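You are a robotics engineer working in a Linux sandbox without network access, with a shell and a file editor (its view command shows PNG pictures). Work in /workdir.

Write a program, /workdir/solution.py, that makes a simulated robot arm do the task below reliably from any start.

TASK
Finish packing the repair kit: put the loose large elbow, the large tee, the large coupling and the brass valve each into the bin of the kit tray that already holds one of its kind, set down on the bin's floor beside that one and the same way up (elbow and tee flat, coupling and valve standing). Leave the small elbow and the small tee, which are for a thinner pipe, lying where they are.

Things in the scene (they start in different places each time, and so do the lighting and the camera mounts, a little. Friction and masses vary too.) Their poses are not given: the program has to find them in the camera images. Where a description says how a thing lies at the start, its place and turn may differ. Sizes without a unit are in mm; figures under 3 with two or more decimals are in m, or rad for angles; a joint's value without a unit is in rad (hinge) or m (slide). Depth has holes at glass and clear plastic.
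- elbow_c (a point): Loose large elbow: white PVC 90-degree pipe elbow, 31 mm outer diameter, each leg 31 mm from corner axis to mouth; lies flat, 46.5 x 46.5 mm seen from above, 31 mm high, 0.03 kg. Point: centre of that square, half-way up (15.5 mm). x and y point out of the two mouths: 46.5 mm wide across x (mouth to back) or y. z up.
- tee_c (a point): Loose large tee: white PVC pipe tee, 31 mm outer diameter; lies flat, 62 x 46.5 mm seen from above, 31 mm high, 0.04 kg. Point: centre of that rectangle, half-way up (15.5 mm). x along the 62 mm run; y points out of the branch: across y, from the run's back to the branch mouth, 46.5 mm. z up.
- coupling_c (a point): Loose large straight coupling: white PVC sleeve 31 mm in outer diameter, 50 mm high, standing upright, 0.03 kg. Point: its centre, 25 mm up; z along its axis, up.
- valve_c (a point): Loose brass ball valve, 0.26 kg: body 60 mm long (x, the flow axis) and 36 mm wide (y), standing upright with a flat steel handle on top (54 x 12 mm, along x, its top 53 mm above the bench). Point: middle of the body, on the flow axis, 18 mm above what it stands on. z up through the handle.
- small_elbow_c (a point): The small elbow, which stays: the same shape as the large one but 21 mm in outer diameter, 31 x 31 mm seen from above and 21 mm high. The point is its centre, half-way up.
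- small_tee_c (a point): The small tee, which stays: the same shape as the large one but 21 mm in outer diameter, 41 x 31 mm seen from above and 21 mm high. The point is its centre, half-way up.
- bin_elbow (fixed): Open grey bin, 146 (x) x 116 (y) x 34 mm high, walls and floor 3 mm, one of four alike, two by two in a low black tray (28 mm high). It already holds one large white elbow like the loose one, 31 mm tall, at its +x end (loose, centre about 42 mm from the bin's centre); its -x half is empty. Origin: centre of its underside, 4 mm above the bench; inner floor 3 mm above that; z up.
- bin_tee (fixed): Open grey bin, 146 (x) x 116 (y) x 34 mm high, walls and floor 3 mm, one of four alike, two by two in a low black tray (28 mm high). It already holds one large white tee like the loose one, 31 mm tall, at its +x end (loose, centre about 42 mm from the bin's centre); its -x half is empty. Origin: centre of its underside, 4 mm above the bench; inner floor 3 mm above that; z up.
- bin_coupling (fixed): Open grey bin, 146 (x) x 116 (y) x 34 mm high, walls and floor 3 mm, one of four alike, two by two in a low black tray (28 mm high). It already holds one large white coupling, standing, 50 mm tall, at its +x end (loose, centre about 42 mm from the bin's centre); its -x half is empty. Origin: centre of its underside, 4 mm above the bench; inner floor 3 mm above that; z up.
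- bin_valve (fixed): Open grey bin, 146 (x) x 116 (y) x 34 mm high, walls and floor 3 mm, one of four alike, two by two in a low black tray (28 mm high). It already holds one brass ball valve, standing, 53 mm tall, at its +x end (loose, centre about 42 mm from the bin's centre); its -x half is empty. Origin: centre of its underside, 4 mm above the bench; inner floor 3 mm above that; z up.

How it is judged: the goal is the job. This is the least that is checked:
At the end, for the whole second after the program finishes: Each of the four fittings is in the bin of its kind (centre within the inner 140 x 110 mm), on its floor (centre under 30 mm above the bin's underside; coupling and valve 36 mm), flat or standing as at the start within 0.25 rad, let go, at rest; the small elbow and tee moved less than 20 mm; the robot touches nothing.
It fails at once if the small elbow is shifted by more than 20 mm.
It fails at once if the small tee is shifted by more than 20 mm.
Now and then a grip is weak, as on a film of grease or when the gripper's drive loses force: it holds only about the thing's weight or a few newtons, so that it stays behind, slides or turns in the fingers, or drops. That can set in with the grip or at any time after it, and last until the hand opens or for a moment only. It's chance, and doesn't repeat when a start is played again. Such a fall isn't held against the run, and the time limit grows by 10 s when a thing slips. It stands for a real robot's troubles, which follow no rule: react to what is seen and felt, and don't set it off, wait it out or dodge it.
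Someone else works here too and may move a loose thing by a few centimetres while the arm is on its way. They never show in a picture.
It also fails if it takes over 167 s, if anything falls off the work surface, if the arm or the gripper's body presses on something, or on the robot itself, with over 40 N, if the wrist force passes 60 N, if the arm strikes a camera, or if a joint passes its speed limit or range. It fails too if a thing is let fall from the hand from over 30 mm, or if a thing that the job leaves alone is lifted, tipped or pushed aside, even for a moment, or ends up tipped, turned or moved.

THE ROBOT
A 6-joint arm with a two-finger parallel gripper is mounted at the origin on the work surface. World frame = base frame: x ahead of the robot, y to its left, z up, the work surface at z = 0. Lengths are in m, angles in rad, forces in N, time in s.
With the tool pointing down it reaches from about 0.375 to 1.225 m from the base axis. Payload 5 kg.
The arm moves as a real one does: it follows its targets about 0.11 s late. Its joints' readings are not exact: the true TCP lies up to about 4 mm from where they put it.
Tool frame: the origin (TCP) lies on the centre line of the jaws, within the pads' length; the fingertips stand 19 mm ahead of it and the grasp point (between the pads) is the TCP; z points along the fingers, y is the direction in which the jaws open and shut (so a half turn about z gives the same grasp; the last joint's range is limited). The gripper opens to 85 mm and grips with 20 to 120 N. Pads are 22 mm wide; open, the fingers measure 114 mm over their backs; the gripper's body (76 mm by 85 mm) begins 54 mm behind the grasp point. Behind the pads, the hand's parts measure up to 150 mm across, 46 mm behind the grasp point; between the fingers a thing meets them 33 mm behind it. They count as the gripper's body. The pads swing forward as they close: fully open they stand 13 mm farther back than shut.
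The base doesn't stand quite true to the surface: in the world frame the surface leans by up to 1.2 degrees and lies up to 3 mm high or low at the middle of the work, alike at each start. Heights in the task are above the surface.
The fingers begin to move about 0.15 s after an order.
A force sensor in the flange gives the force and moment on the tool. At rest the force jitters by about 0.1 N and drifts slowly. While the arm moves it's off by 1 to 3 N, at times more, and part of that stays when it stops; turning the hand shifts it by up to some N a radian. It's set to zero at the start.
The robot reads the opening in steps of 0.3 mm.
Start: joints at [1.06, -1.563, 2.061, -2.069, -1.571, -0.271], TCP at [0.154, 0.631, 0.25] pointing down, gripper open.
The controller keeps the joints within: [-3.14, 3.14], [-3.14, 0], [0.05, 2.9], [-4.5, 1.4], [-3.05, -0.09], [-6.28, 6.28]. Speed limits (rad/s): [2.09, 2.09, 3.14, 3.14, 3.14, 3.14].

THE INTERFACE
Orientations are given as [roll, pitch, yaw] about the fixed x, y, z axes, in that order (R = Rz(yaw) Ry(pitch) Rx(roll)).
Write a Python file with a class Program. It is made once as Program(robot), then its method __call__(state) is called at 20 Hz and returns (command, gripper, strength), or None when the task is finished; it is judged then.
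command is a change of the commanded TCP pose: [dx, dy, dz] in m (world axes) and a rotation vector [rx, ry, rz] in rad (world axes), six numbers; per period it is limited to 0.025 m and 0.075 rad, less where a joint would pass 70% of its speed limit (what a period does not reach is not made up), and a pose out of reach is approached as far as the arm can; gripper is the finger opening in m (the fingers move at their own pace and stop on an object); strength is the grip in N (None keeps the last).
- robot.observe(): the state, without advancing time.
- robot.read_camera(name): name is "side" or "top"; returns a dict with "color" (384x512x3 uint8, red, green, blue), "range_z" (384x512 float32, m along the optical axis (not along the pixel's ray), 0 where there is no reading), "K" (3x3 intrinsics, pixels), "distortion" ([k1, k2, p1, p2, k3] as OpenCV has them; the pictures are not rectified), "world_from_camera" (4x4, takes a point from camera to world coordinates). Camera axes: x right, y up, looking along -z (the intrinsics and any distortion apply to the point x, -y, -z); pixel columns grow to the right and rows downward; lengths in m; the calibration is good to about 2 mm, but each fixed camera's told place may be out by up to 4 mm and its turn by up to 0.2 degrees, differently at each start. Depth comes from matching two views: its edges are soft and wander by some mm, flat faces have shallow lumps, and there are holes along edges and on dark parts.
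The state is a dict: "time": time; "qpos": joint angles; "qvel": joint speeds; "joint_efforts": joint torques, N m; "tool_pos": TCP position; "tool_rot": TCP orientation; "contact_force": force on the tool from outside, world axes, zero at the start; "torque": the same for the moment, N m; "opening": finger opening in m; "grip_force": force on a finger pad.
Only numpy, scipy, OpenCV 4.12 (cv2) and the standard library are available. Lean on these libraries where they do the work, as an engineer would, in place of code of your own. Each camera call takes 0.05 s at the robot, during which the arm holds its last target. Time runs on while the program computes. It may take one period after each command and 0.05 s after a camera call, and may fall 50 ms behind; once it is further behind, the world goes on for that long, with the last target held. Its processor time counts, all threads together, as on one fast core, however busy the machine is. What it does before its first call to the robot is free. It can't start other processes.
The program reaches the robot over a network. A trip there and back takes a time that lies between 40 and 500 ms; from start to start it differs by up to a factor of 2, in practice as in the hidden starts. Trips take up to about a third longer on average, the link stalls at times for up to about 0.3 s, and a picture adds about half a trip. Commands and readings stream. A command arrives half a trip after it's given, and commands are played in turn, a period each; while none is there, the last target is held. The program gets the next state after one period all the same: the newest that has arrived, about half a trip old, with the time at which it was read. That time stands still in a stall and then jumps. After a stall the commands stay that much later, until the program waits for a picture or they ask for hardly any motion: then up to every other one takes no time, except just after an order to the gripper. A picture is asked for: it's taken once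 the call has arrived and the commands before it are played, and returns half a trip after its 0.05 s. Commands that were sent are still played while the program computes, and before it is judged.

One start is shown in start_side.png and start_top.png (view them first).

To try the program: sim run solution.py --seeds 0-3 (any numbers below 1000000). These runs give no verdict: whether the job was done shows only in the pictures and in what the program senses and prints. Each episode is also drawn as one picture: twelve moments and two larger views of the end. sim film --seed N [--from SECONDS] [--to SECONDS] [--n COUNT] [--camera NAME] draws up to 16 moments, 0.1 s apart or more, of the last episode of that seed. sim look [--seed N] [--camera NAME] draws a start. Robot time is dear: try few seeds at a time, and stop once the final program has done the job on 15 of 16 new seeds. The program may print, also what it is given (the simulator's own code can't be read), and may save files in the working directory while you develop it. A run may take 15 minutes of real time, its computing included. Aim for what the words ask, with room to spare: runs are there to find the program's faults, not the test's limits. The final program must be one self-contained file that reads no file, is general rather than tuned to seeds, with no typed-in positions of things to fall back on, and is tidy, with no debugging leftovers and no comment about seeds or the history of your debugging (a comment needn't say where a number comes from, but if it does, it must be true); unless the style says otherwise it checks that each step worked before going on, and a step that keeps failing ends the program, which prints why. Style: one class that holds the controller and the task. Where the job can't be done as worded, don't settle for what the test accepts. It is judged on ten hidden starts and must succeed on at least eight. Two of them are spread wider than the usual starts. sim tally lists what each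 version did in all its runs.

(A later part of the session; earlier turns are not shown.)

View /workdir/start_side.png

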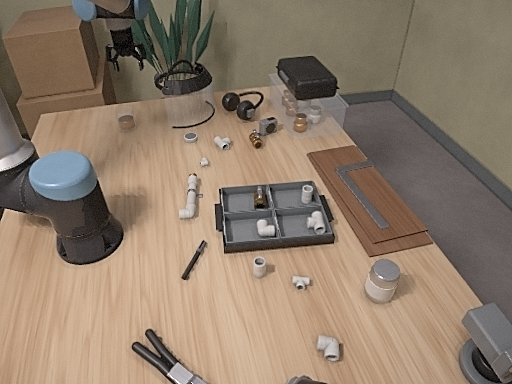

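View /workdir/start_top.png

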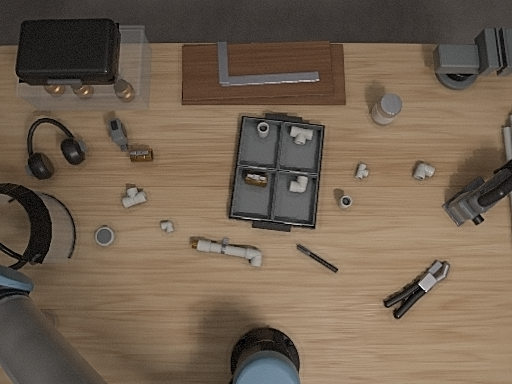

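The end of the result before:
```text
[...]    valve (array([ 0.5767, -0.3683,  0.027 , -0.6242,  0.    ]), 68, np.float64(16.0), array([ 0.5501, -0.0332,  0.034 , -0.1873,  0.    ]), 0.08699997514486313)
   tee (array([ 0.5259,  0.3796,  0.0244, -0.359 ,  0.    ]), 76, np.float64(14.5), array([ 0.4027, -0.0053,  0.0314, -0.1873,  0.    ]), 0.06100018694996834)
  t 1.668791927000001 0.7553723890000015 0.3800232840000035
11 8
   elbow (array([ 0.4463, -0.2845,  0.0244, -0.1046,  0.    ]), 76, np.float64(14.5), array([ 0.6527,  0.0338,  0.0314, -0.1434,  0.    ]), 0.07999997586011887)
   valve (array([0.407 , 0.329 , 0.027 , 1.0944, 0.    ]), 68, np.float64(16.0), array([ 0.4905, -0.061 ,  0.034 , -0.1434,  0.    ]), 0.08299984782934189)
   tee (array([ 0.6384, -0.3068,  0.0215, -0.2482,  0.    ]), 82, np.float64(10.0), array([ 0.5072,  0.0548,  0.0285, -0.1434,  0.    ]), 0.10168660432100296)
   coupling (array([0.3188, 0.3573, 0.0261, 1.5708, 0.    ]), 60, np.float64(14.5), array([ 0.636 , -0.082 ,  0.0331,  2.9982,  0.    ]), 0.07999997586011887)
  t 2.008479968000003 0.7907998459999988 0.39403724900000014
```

```bash
cd /workdir; sim run dev.py --seeds 0-2
```

```text
seed 0: ran (89.25 s, 5.1 s of it while the program computed)
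  peaks (forces smoothed over 0.04 s; joint_speed as a share of its limit): {'wrist_N': 20.82, 'joint_speed': 0.51}
  printed:
    [  2.6 s] see t:0.02 e:0.02 v:0.03 v:0.04 t:0.07 c:0.07 e:0.07 c:0.10
    [  2.6 s] valve pick [ 0.468  0.341  0.027 -0.787  0.   ] open 68 room 16.0 place [ 0.495  0.061  0.034 -0.193  0.   ]
    [  9.5 s]   change [0.0034 0.0015 0.0807 0.0776]
    [ 19.8 s]   lower v0.003 touch True 3.7 mm above limit, open 35.1 grip 35
    [ 21.3 s] valve: set down in its bin
    [ 23.6 s] see t:0.02 e:0.02 v:0.04 v:0.04 c:0.05 t:0.06 e:0.07 c:0.10
    [ 23.6 s]   off target [-4.3 -2.5]
    [ 23.6 s] coupling pick [ 0.352 -0.291  0.026 -1.571  0.   ] open 60 room 14.5 place [ 0.476 -0.054  0.033 -0.193  0.   ]
    [ 30.4 s]   change [0.0044 0.0004 0.0488 0.0504]
    [ 41.9 s]   lower v0.003 touch True 3.2 mm above limit, open 30.5 grip 26
    [ 43.4 s] coupling: set down in its bin
    [ 46.1 s] see t:0.02 e:0.02 v:0.03 v:0.04 t:0.05 e:0.05 c:0.09 c:0.11
    [ 46.1 s]   off target [ 1.  -4.3]
    [ 46.1 s] tee pick [ 0.407 -0.215  0.024 -1.131  0.   ] open 76 room 14.5 place [ 0.617 -0.082  0.031 -0.193  0.   ]
    [ 52.6 s]   change [0.0034 0.0002 0.0237 0.0253]
    [ 62.0 s]   lower v0.003 touch True 3.7 mm above limit, open 45.7 grip 26
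    [ 63.5 s] tee: set down in its bin
    [ 66.6 s] see e:0.02 v:0.04 e:0.05 v:0.05 t:0.05 t:0.07 c:0.11 c:0.11
    [ 66.6 s]   off target [ 0.3 -2.8]
    [ 66.6 s] elbow pick [0.524 0.247 0.024 0.603 0.   ] open 76 room 14.5 place [ 0.636  0.033  0.031 -0.193  0.   ]
    [ 71.3 s]   change [0.0035 0.0009 0.0626 0.0452]
    [ 80.8 s]   lower v0.003 touch True 3.8 mm above limit, open 45.7 grip 26
    [ 82.4 s] elbow: set down in its bin
    [ 85.2 s] see e:0.04 v:0.04 e:0.05 v:0.05 t:0.05 t:0.06 c:0.11 c:0.11
    [ 85.2 s]   off target [ 2.1 -2.4]
    [ 85.2 s] all four fittings are in their bins
    log 85563484
seed 1: ran (92.27 s, 5.22 s of it while the program computed)
  peaks (forces smoothed over 0.04 s; joint_speed as a share of its limit): {'wrist_N': 20.87, 'joint_speed': 0.52}
  printed:
    [  2.4 s] see t:0.02 e:0.03 v:0.04 t:0.04 e:0.05 v:0.05 c:0.06 c:0.08
    [  2.4 s] coupling pick [ 0.28  -0.318  0.026  0.262  0.   ] open 60 room 14.5 place [ 0.454 -0.06   0.033  0.181  0.   ]
    [  9.3 s]   change [3.4000e-03 1.3000e-03 3.2800e-02 3.3666e+00]
    [ 20.5 s]   lower v0.003 touch False 0.0 mm above limit, open 30.7 grip 14
    [ 22.0 s] coupling: set down in its bin
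    [ 24.4 s] see t:0.02 v:0.03 e:0.03 t:0.04 v:0.06 c:0.06 e:0.07 c:0.10
    [ 24.4 s]   off target [ 3.2 -1.4]
    [ 24.4 s] tee pick [0.363 0.342 0.024 0.714 0.   ] open 76 room 14.5 place [0.577 0.081 0.031 0.181 0.   ]
    [ 28.7 s]   change [0.0044 0.0015 0.04   0.0483]
    [ 39.2 s]   lower v0.003 touch True 3.6 mm above limit, open 45.7 grip 26
    [ 40.9 s] tee: set down in its bin
    [ 43.1 s] see v:0.03 e:0.03 t:0.05 t:0.05 c:0.05 v:0.06 e:0.06 c:0.08
    [ 43.1 s]   off target [-0.  -1.3]
    [ 43.1 s] elbow pick [ 0.485  0.274  0.024 -0.648  0.   ] open 76 room 14.5 place [ 0.438  0.056  0.031 -2.175  0.   ]
    [ 48.6 s]   change [0.0062 0.0016 0.0324 0.0382]
    [ 58.4 s]   lower v0.003 touch True 3.4 mm above limit, open 46.0 grip 26
    [ 60.0 s] elbow: set down in its bin
    [ 64.4 s] see e:0.03 v:0.03 t:0.05 v:0.05 t:0.05 e:0.06 c:0.06 c:0.08
    [ 64.4 s]   off target [1.6 1.5]
    [ 64.4 s] valve pick [ 0.628 -0.335  0.027  0.885  0.   ] open 50 room 5.7 place [ 0.601 -0.033  0.034  0.181  0.   ]
    [ 70.7 s]   change [0.0038 0.0006 0.0633 0.059 ]
    [ 84.2 s]   lower v0.003 touch True 3.2 mm above limit, open 34.8 grip 35
    [ 85.9 s] valve: set down in its bin
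    [ 88.4 s] see e:0.02 v:0.04 t:0.04 v:0.05 t:0.06 e:0.06 c:0.06 c:0.08
    [ 88.4 s]   off target [-0.9 -1.4]
    [ 88.4 s] all four fittings are in their bins
    log 85196384
seed 2: stopped at 106.65 s: the program stopped with an error, or used up its computing time (106.65 s, 6.7 s of it while the program computed)
  peaks (forces smoothed over 0.04 s; joint_speed as a share of its limit): {'wrist_N': 21.4, 'joint_speed': 0.66}; upsets: ['elbow was moved 19 mm at 50.6 s']
  printed:
    Traceback (most recent call last):
      File "/workdir/dev.py", line 860, in __call__
        pickle.dump((s.log,s.shots),open('/workdir/logs/%d.pkl'%s.tag,'wb')); print('log',s.tag)
        ~~~~~~~~~~~^^^^^^^^^^^^^^^^^^^^^^^^^^^^^^^^^^^^^^^^^^^^^^^^^^^^^^^^^
    OSError: [Errno 27] File too large
    [  2.5 s] see e:0.01 t:0.03 v:0.03 e:0.07 t:0.07 v:0.07 c:0.08 c:0.10
    [  2.5 s] valve pick [ 0.632 -0.223  0.027 -0.658  0.   ] open 68 room 16.0 place [ 0.422  0.09   0.034 -0.172  0.   ]
    [  9.6 s]   change [0.0078 0.001  0.0516 0.0447]
    [ 21.2 s]   lower v0.003 touch True 3.7 mm above limit, open 34.5 grip 36
    [ 22.8 s] valve: set down in its bin
    [ 24.8 s] see e:0.02 t:0.03 e:0.07 t:0.07 c:0.07 c:0.08 v:0.10
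    [ 24.8 s]   off target [ 8.7 -1.1]
    [ 24.8 s] coupling pick [0.492 0.309 0.026 1.571 0.   ] open 60 room 14.5 place [ 0.544 -0.05   0.033  2.969  0.   ]
    [ 29.5 s]   change [0.0066 0.0015 0.0301 0.052 ]
    [ 40.9 s]   lower v0.003 touch True 3.3 mm above limit, open 30.5 grip 25
    [ 42.5 s] coupling: set down in its bin
    [ 45.3 s] see e:0.02 t:0.03 e:0.06 t:0.09 v:0.10 c:0.10 c:0.11
    [ 45.3 s]   off target [-1.9  4. ]
    [ 45.3 s] elbow pick [ 0.45  -0.37   0.024 -0.81   0.   ] open 76 room 14.5 place [ 0.399 -0.024  0.031 -0.172  0.   ]
    [ 51.7 s]   change [0.0244 0.0138 0.0362 0.5985]
    [ 51.7 s] elbow: it or a neighbour was moved, looking again
    [ 56.1 s] see e:0.03 t:0.03 e:0.08 v:0.08 t:0.08 c:0.09 c:0.11
    [ 56.1 s]   off target [69.6  3.9]
    [ 56.1 s] tee pick [ 0.488 -0.204  0.024 -1.585  0.   ] open 76 room 14.5 place [ 0.564  0.066  0.031 -0.172  0.   ]
    [ 62.9 s]   change [0.0051 0.0007 0.0426 0.0314]
    [ 73.2 s]   lower v0.003 touch True 3.0 mm above limit, open 45.7 grip 26
    [ 74.7 s] tee: set down in its bin
    [ 77.3 s] see e:0.02 t:0.06 e:0.07 v:0.08 c:0.10 t:0.10 c:0.11
    [ 77.3 s]   off target [ 3.5 -1. ]
    [ 77.3 s] elbow pick [ 0.466 -0.379  0.024 -0.796  0.   ] open 76 room 14.5 place [ 0.399 -0.024  0.031 -0.172  0.   ]
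    [ 83.6 s]   change [2.8000e-03 5.0000e-04 3.3700e-02 3.1759e+00]
    [ 93.7 s]   lower v0.003 touch True 3.2 mm above limit, open 45.7 grip 26
    [ 95.3 s] elbow: set down in its bin
    [ 97.8 s] see e:0.05 t:0.05 e:0.06 v:0.09 t:0.11 c:0.11 c:0.15
    [ 97.8 s]   off target [ 3.  -1.5]
    [ 97.8 s] see e:0.05 t:0.05 e:0.06 v:0.09 t:0.09 c:0.10 c:0.10
    [ 97.8 s]   off target [ 2.9 -1.3]
    [ 97.8 s] see e:0.05 t:0.05 e:0.06 v:0.08 c:0.10 c:0.10 t:0.12
    [ 97.8 s]   off target [ 3.3 -1.2]
    [ 97.8 s] see t:0.05 e:0.06 e:0.07 v:0.09 c:0.10 t:0.11 c:0.12
    [ 97.8 s]   off target [ 2.6 -1.6]
    [ 97.8 s] giving up: not seen: ['valve']; no safe grasp: []
seed 0 drawn, picture: /workdir/pics/film_21_0.png
seed 1 drawn, picture: /workdir/pics/film_21_1.png
seed 2 drawn, picture: /workdir/pics/film_21_2.png
3 run
```

View /workdir/pics/film_21_2.png

View /workdir/pics/film_21_1.png

```bash
cd /workdir; ls -la logs; cat > lg.py <<'E'
import pickle,sys,numpy as np
log,sh=pickle.load(open('logs/%s.pkl'%sys.argv[1],'rb'))
a,b,k=float(sys.argv[2]),float(sys.argv[3]),int(sys.argv[4])
for r in [r for r in log if a<=r[0]<=b][::k]: print('%.2f p %.3f %.3f %.4f F %5.1f %5.1f %5.1f o %.1f g %.1f cz %.4f'%(*r[:7],r[7]*1e3,r[8],r[11]))
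E
python3 lg.py 85196384 9.3 22 3
```

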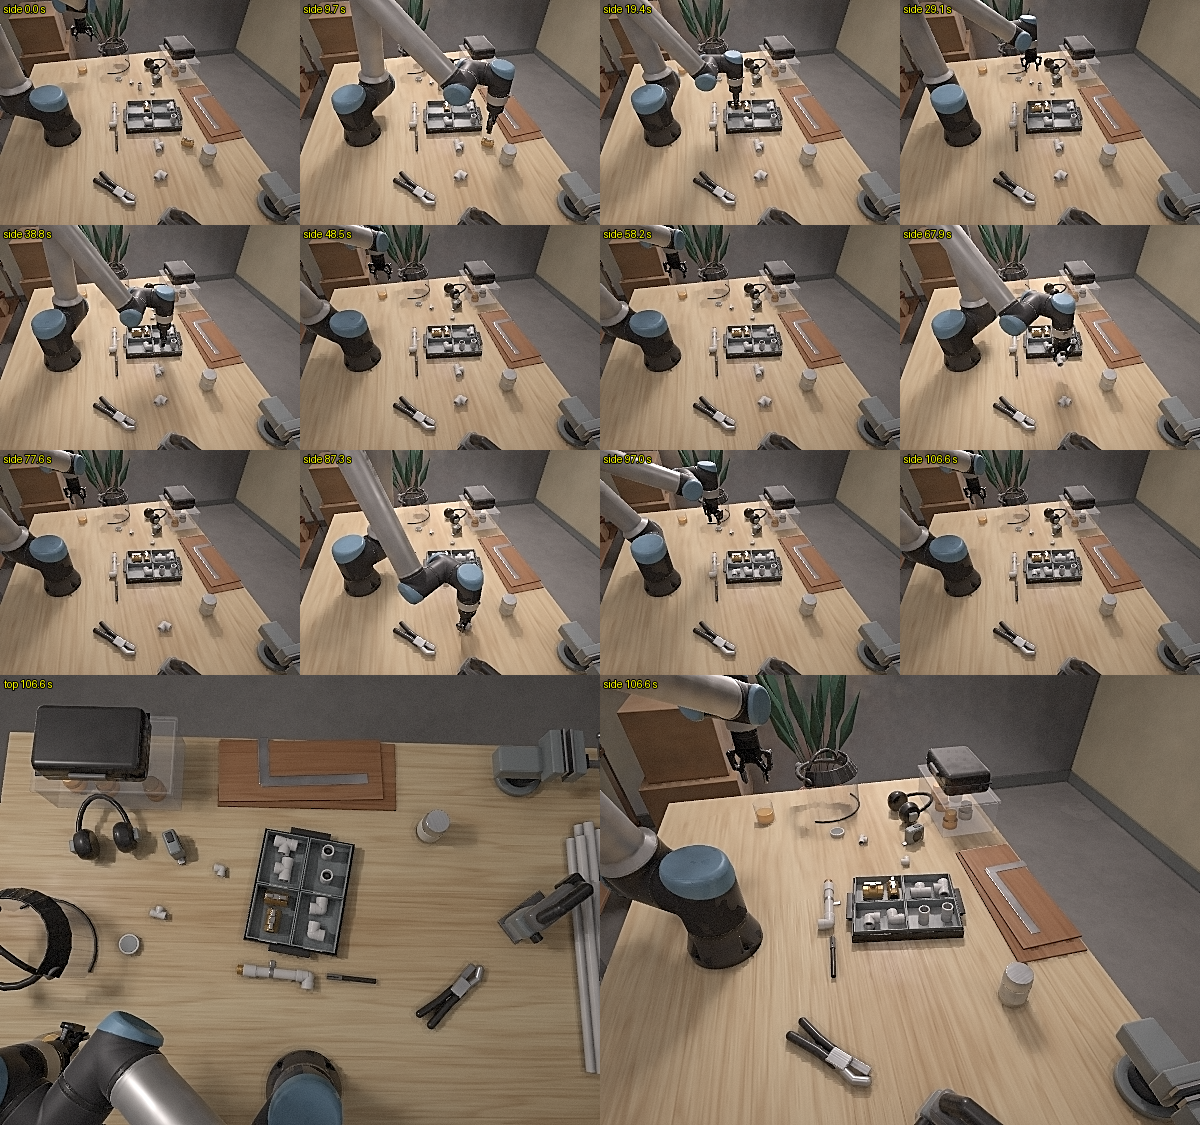

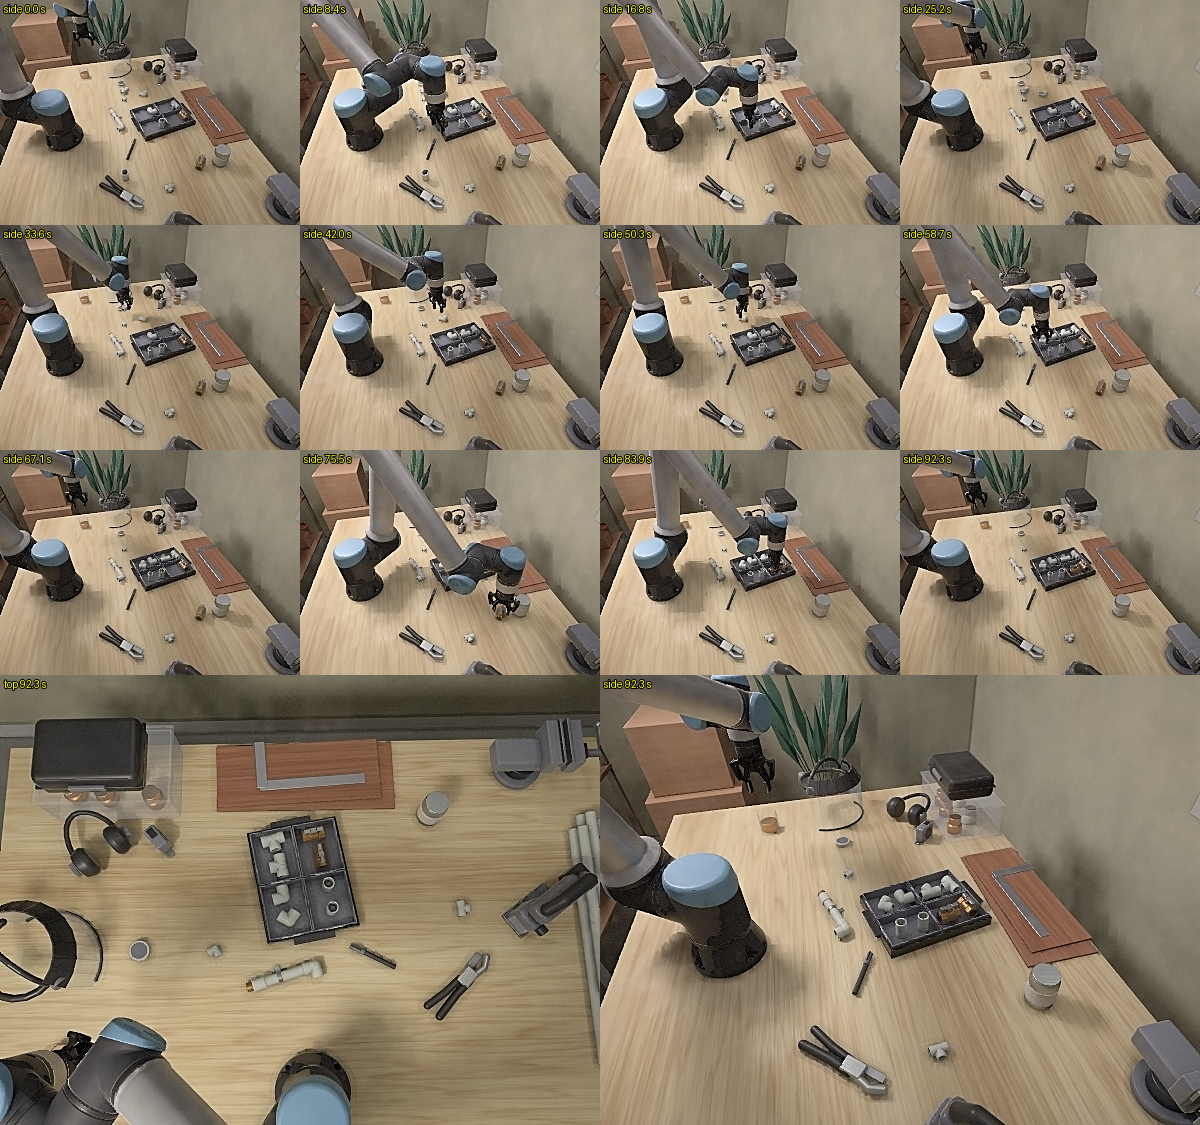

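```text
total 165716
drwxr-xr-x 2 agent agent     4096 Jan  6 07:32 .
drwxr-xr-x 5 agent agent     4096 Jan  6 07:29 ..
-rw-r--r-- 1 agent agent 51296908 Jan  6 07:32 85196384.pkl
-rw-r--r-- 1 agent agent 51276231 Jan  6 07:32 85563484.pkl
-rw-r--r-- 1 agent agent 67108864 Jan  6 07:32 87554244.pkl
9.31 p 0.280 -0.318 0.1240 F  -7.0  -0.0  -0.2 o 60.1 g 0.0 cz 0.1286
10.19 p 0.280 -0.318 0.1239 F  -6.8   0.2  -0.1 o 60.1 g 0.0 cz 0.1124
10.34 p 0.280 -0.318 0.1237 F  -6.5  -0.2   0.5 o 60.1 g 0.0 cz 0.0908
10.48 p 0.280 -0.318 0.1162 F  -6.1  -1.0   1.7 o 60.1 g 0.0 cz 0.0800
10.62 p 0.280 -0.318 0.0981 F  -5.6  -1.3  -1.0 o 60.1 g 0.0 cz 0.0770
10.79 p 0.280 -0.318 0.0786 F  -7.3   0.2  -0.4 o 60.1 g 0.0 cz 0.0725
10.94 p 0.280 -0.318 0.0730 F  -6.9  -0.1   1.2 o 60.1 g 0.0 cz 0.0680
11.11 p 0.280 -0.318 0.0683 F  -7.1  -0.5   0.7 o 60.1 g 0.0 cz 0.0635
11.23 p 0.280 -0.318 0.0645 F  -7.3  -0.7   0.8 o 60.1 g 0.0 cz 0.0590
11.35 p 0.280 -0.318 0.0610 F  -6.6  -0.1   0.3 o 60.1 g 0.0 cz 0.0545
11.50 p 0.280 -0.318 0.0565 F  -7.0  -0.8   0.3 o 60.1 g 0.0 cz 0.0500
11.69 p 0.280 -0.318 0.0508 F  -7.5  -0.8  -0.2 o 60.1 g 0.0 cz 0.0455
11.86 p 0.280 -0.318 0.0458 F  -7.5  -0.7   1.0 o 60.1 g 0.0 cz 0.0410
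12.01 p 0.280 -0.318 0.0413 F  -6.3  -1.5   0.5 o 60.1 g 0.0 cz 0.0365
12.12 p 0.280 -0.318 0.0380 F  -6.8  -0.4   0.2 o 60.1 g 0.0 cz 0.0320
12.29 p 0.280 -0.318 0.0328 F  -6.8  -0.6   1.0 o 60.1 g 0.0 cz 0.0275
12.41 p 0.280 -0.318 0.0293 F  -7.5  -0.9   1.2 o 60.1 g 0.0 cz 0.0261
12.59 p 0.280 -0.318 0.0238 F  -6.7   0.4   0.7 o 60.1 g 0.0 cz 0.0261
12.76 p 0.280 -0.318 0.0203 F  -7.4  -0.3   0.8 o 60.1 g 0.0 cz 0.0261
12.88 p 0.280 -0.318 0.0200 F  -7.1  -0.3   0.5 o 60.1 g 0.0 cz 0.0261
13.03 p 0.280 -0.318 0.0200 F  -7.4  -0.3   0.8 o 60.1 g 0.0 cz 0.0261
13.19 p 0.280 -0.318 0.0200 F  -7.2  -0.6   0.1 o 46.8 g 0.0 cz 0.0261
13.34 p 0.280 -0.318 0.0201 F  -7.4   0.8   4.2 o 30.5 g 25.9 cz 0.0261
13.51 p 0.280 -0.318 0.0201 F  -7.7   0.4   4.1 o 30.5 g 25.8 cz 0.0274
13.65 p 0.280 -0.318 0.0201 F  -7.3   0.3   3.8 o 30.5 g 25.8 cz 0.0421
13.81 p 0.280 -0.318 0.0208 F  -6.7  -1.0  -1.1 o 30.5 g 25.5 cz 0.0640
13.94 p 0.280 -0.318 0.0278 F  -7.2  -0.3  -1.7 o 30.5 g 25.5 cz 0.0811
14.07 p 0.280 -0.318 0.0439 F  -6.6  -0.5  -0.7 o 30.5 g 25.5 cz 0.0841
14.25 p 0.280 -0.318 0.0663 F  -7.2  -1.4   1.3 o 30.5 g 25.5 cz 0.0841
14.40 p 0.280 -0.318 0.0766 F  -7.3  -0.6   0.4 o 30.5 g 25.5 cz 0.0841
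14.55 p 0.283 -0.316 0.0781 F  -8.2  -0.7  -0.5 o 30.5 g 25.5 cz 0.0841
14.69 p 0.293 -0.310 0.0782 F  -7.6  -1.7  -0.5 o 30.5 g 25.5 cz 0.0841
14.83 p 0.310 -0.299 0.0784 F  -7.7  -1.1  -0.1 o 30.5 g 25.5 cz 0.0841
15.00 p 0.334 -0.280 0.0789 F  -6.8  -2.3   1.1 o 30.5 g 25.5 cz 0.0841
15.15 p 0.358 -0.257 0.0793 F  -7.8  -2.4  -0.7 o 30.5 g 25.5 cz 0.0841
15.30 p 0.381 -0.229 0.0798 F  -8.2  -0.1  -1.3 o 30.5 g 25.5 cz 0.0841
15.43 p 0.398 -0.204 0.0802 F  -7.1  -2.6   1.5 o 30.5 g 25.4 cz 0.0841
15.53 p 0.412 -0.180 0.0806 F  -8.0  -0.1  -0.1 o 30.5 g 16.7 cz 0.0841
15.74 p 0.431 -0.137 0.0813 F  -7.6   1.2  -1.6 o 30.7 g 13.9 cz 0.0841
15.90 p 0.441 -0.109 0.0817 F  -7.3  -0.8  -1.6 o 30.7 g 13.9 cz 0.0841
16.03 p 0.447 -0.088 0.0820 F  -8.5  -0.9  -0.4 o 30.7 g 13.9 cz 0.0841
16.19 p 0.451 -0.070 0.0823 F  -7.9  -0.3  -0.5 o 30.7 g 13.9 cz 0.0744
16.33 p 0.453 -0.062 0.0824 F  -7.4  -0.2   0.1 o 30.7 g 13.9 cz 0.0601
16.50 p 0.454 -0.061 0.0800 F  -7.9  -0.8   0.8 o 30.7 g 13.9 cz 0.0581
16.62 p 0.454 -0.060 0.0702 F  -7.5  -0.4   0.6 o 30.7 g 13.9 cz 0.0581
16.80 p 0.453 -0.060 0.0578 F  -7.7  -0.5  -0.7 o 30.7 g 13.9 cz 0.0581
16.94 p 0.453 -0.060 0.0565 F  -7.6  -0.4   0.5 o 30.7 g 13.9 cz 0.0551
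17.10 p 0.453 -0.060 0.0564 F  -7.8  -0.1   0.3 o 30.7 g 13.9 cz 0.0521
17.24 p 0.454 -0.060 0.0550 F  -7.4  -0.3  -0.3 o 30.7 g 13.9 cz 0.0491
17.40 p 0.454 -0.060 0.0522 F  -7.5  -0.8  -0.0 o 30.7 g 13.9 cz 0.0461
17.51 p 0.454 -0.060 0.0500 F  -7.4  -0.5  -0.5 o 30.7 g 13.9 cz 0.0431
17.71 p 0.454 -0.060 0.0460 F  -7.4   0.2  -0.3 o 30.7 g 13.9 cz 0.0401
17.85 p 0.454 -0.060 0.0432 F  -7.0  -0.0   0.6 o 30.7 g 13.9 cz 0.0371
17.99 p 0.453 -0.060 0.0404 F  -7.7  -0.3   0.0 o 30.7 g 13.9 cz 0.0361
18.16 p 0.454 -0.060 0.0370 F  -7.5  -0.8   0.3 o 30.7 g 13.9 cz 0.0361
18.27 p 0.453 -0.060 0.0350 F  -7.1  -0.6   0.1 o 30.7 g 13.9 cz 0.0361
18.43 p 0.453 -0.060 0.0345 F  -7.8  -0.8   0.1 o 30.7 g 13.9 cz 0.0357
18.61 p 0.454 -0.060 0.0344 F  -7.5  -0.5   0.2 o 30.7 g 13.9 cz 0.0352
18.75 p 0.454 -0.060 0.0341 F  -7.5  -0.8   0.6 o 30.7 g 13.9 cz 0.0348
18.88 p 0.453 -0.060 0.0338 F  -7.5  -0.7   0.3 o 30.7 g 13.9 cz 0.0343
19.03 p 0.454 -0.060 0.0334 F  -7.8  -1.1   0.6 o 30.7 g 13.9 cz 0.0339
19.19 p 0.454 -0.060 0.0329 F  -7.5  -0.7   0.3 o 30.7 g 13.9 cz 0.0334
19.35 p 0.453 -0.060 0.0325 F  -7.5  -0.4   0.1 o 30.7 g 13.9 cz 0.0330
19.48 p 0.454 -0.060 0.0321 F  -7.3  -1.3  -0.1 o 30.7 g 13.9 cz 0.0325
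19.60 p 0.454 -0.060 0.0317 F  -7.4  -0.8   0.5 o 30.7 g 13.9 cz 0.0321
19.79 p 0.454 -0.060 0.0312 F  -7.5  -0.5   1.2 o 30.7 g 14.0 cz 0.0316
19.95 p 0.454 -0.060 0.0307 F  -7.7  -0.4   1.6 o 30.7 g 13.9 cz 0.0312
20.08 p 0.454 -0.060 0.0303 F  -7.9  -0.5   1.6 o 30.7 g 13.9 cz 0.0307
20.25 p 0.454 -0.060 0.0298 F  -7.5  -0.5   1.5 o 30.7 g 13.9 cz 0.0303
20.38 p 0.454 -0.060 0.0294 F  -7.8  -0.8   1.6 o 30.7 g 13.9 cz 0.0301
20.54 p 0.454 -0.060 0.0290 F  -7.5  -0.3   1.6 o 30.7 g 13.9 cz 0.0301
20.69 p 0.454 -0.060 0.0286 F  -7.6  -0.9   1.5 o 30.7 g 13.9 cz 0.0301
20.84 p 0.454 -0.060 0.0285 F  -7.7  -0.7   1.8 o 30.7 g 13.9 cz 0.0301
20.98 p 0.454 -0.060 0.0285 F  -7.7  -0.7   0.8 o 42.2 g 0.0 cz 0.0301
21.13 p 0.454 -0.060 0.0285 F  -7.6  -0.7   0.7 o 43.0 g 0.0 cz 0.0301
21.31 p 0.454 -0.060 0.0285 F  -7.6  -1.1   0.7 o 43.0 g 0.0 cz 0.0336
21.43 p 0.454 -0.060 0.0285 F  -7.9  -0.7   0.8 o 43.0 g 0.0 cz 0.0487
21.58 p 0.453 -0.060 0.0294 F  -7.5  -0.8  -0.4 o 43.0 g 0.0 cz 0.0702
21.73 p 0.453 -0.060 0.0374 F  -7.3  -1.4   0.4 o 43.0 g 0.0 cz 0.0916
21.90 p 0.453 -0.060 0.0559 F  -8.9  -1.3  -0.3 o 43.0 g 0.0 cz 0.1067
```

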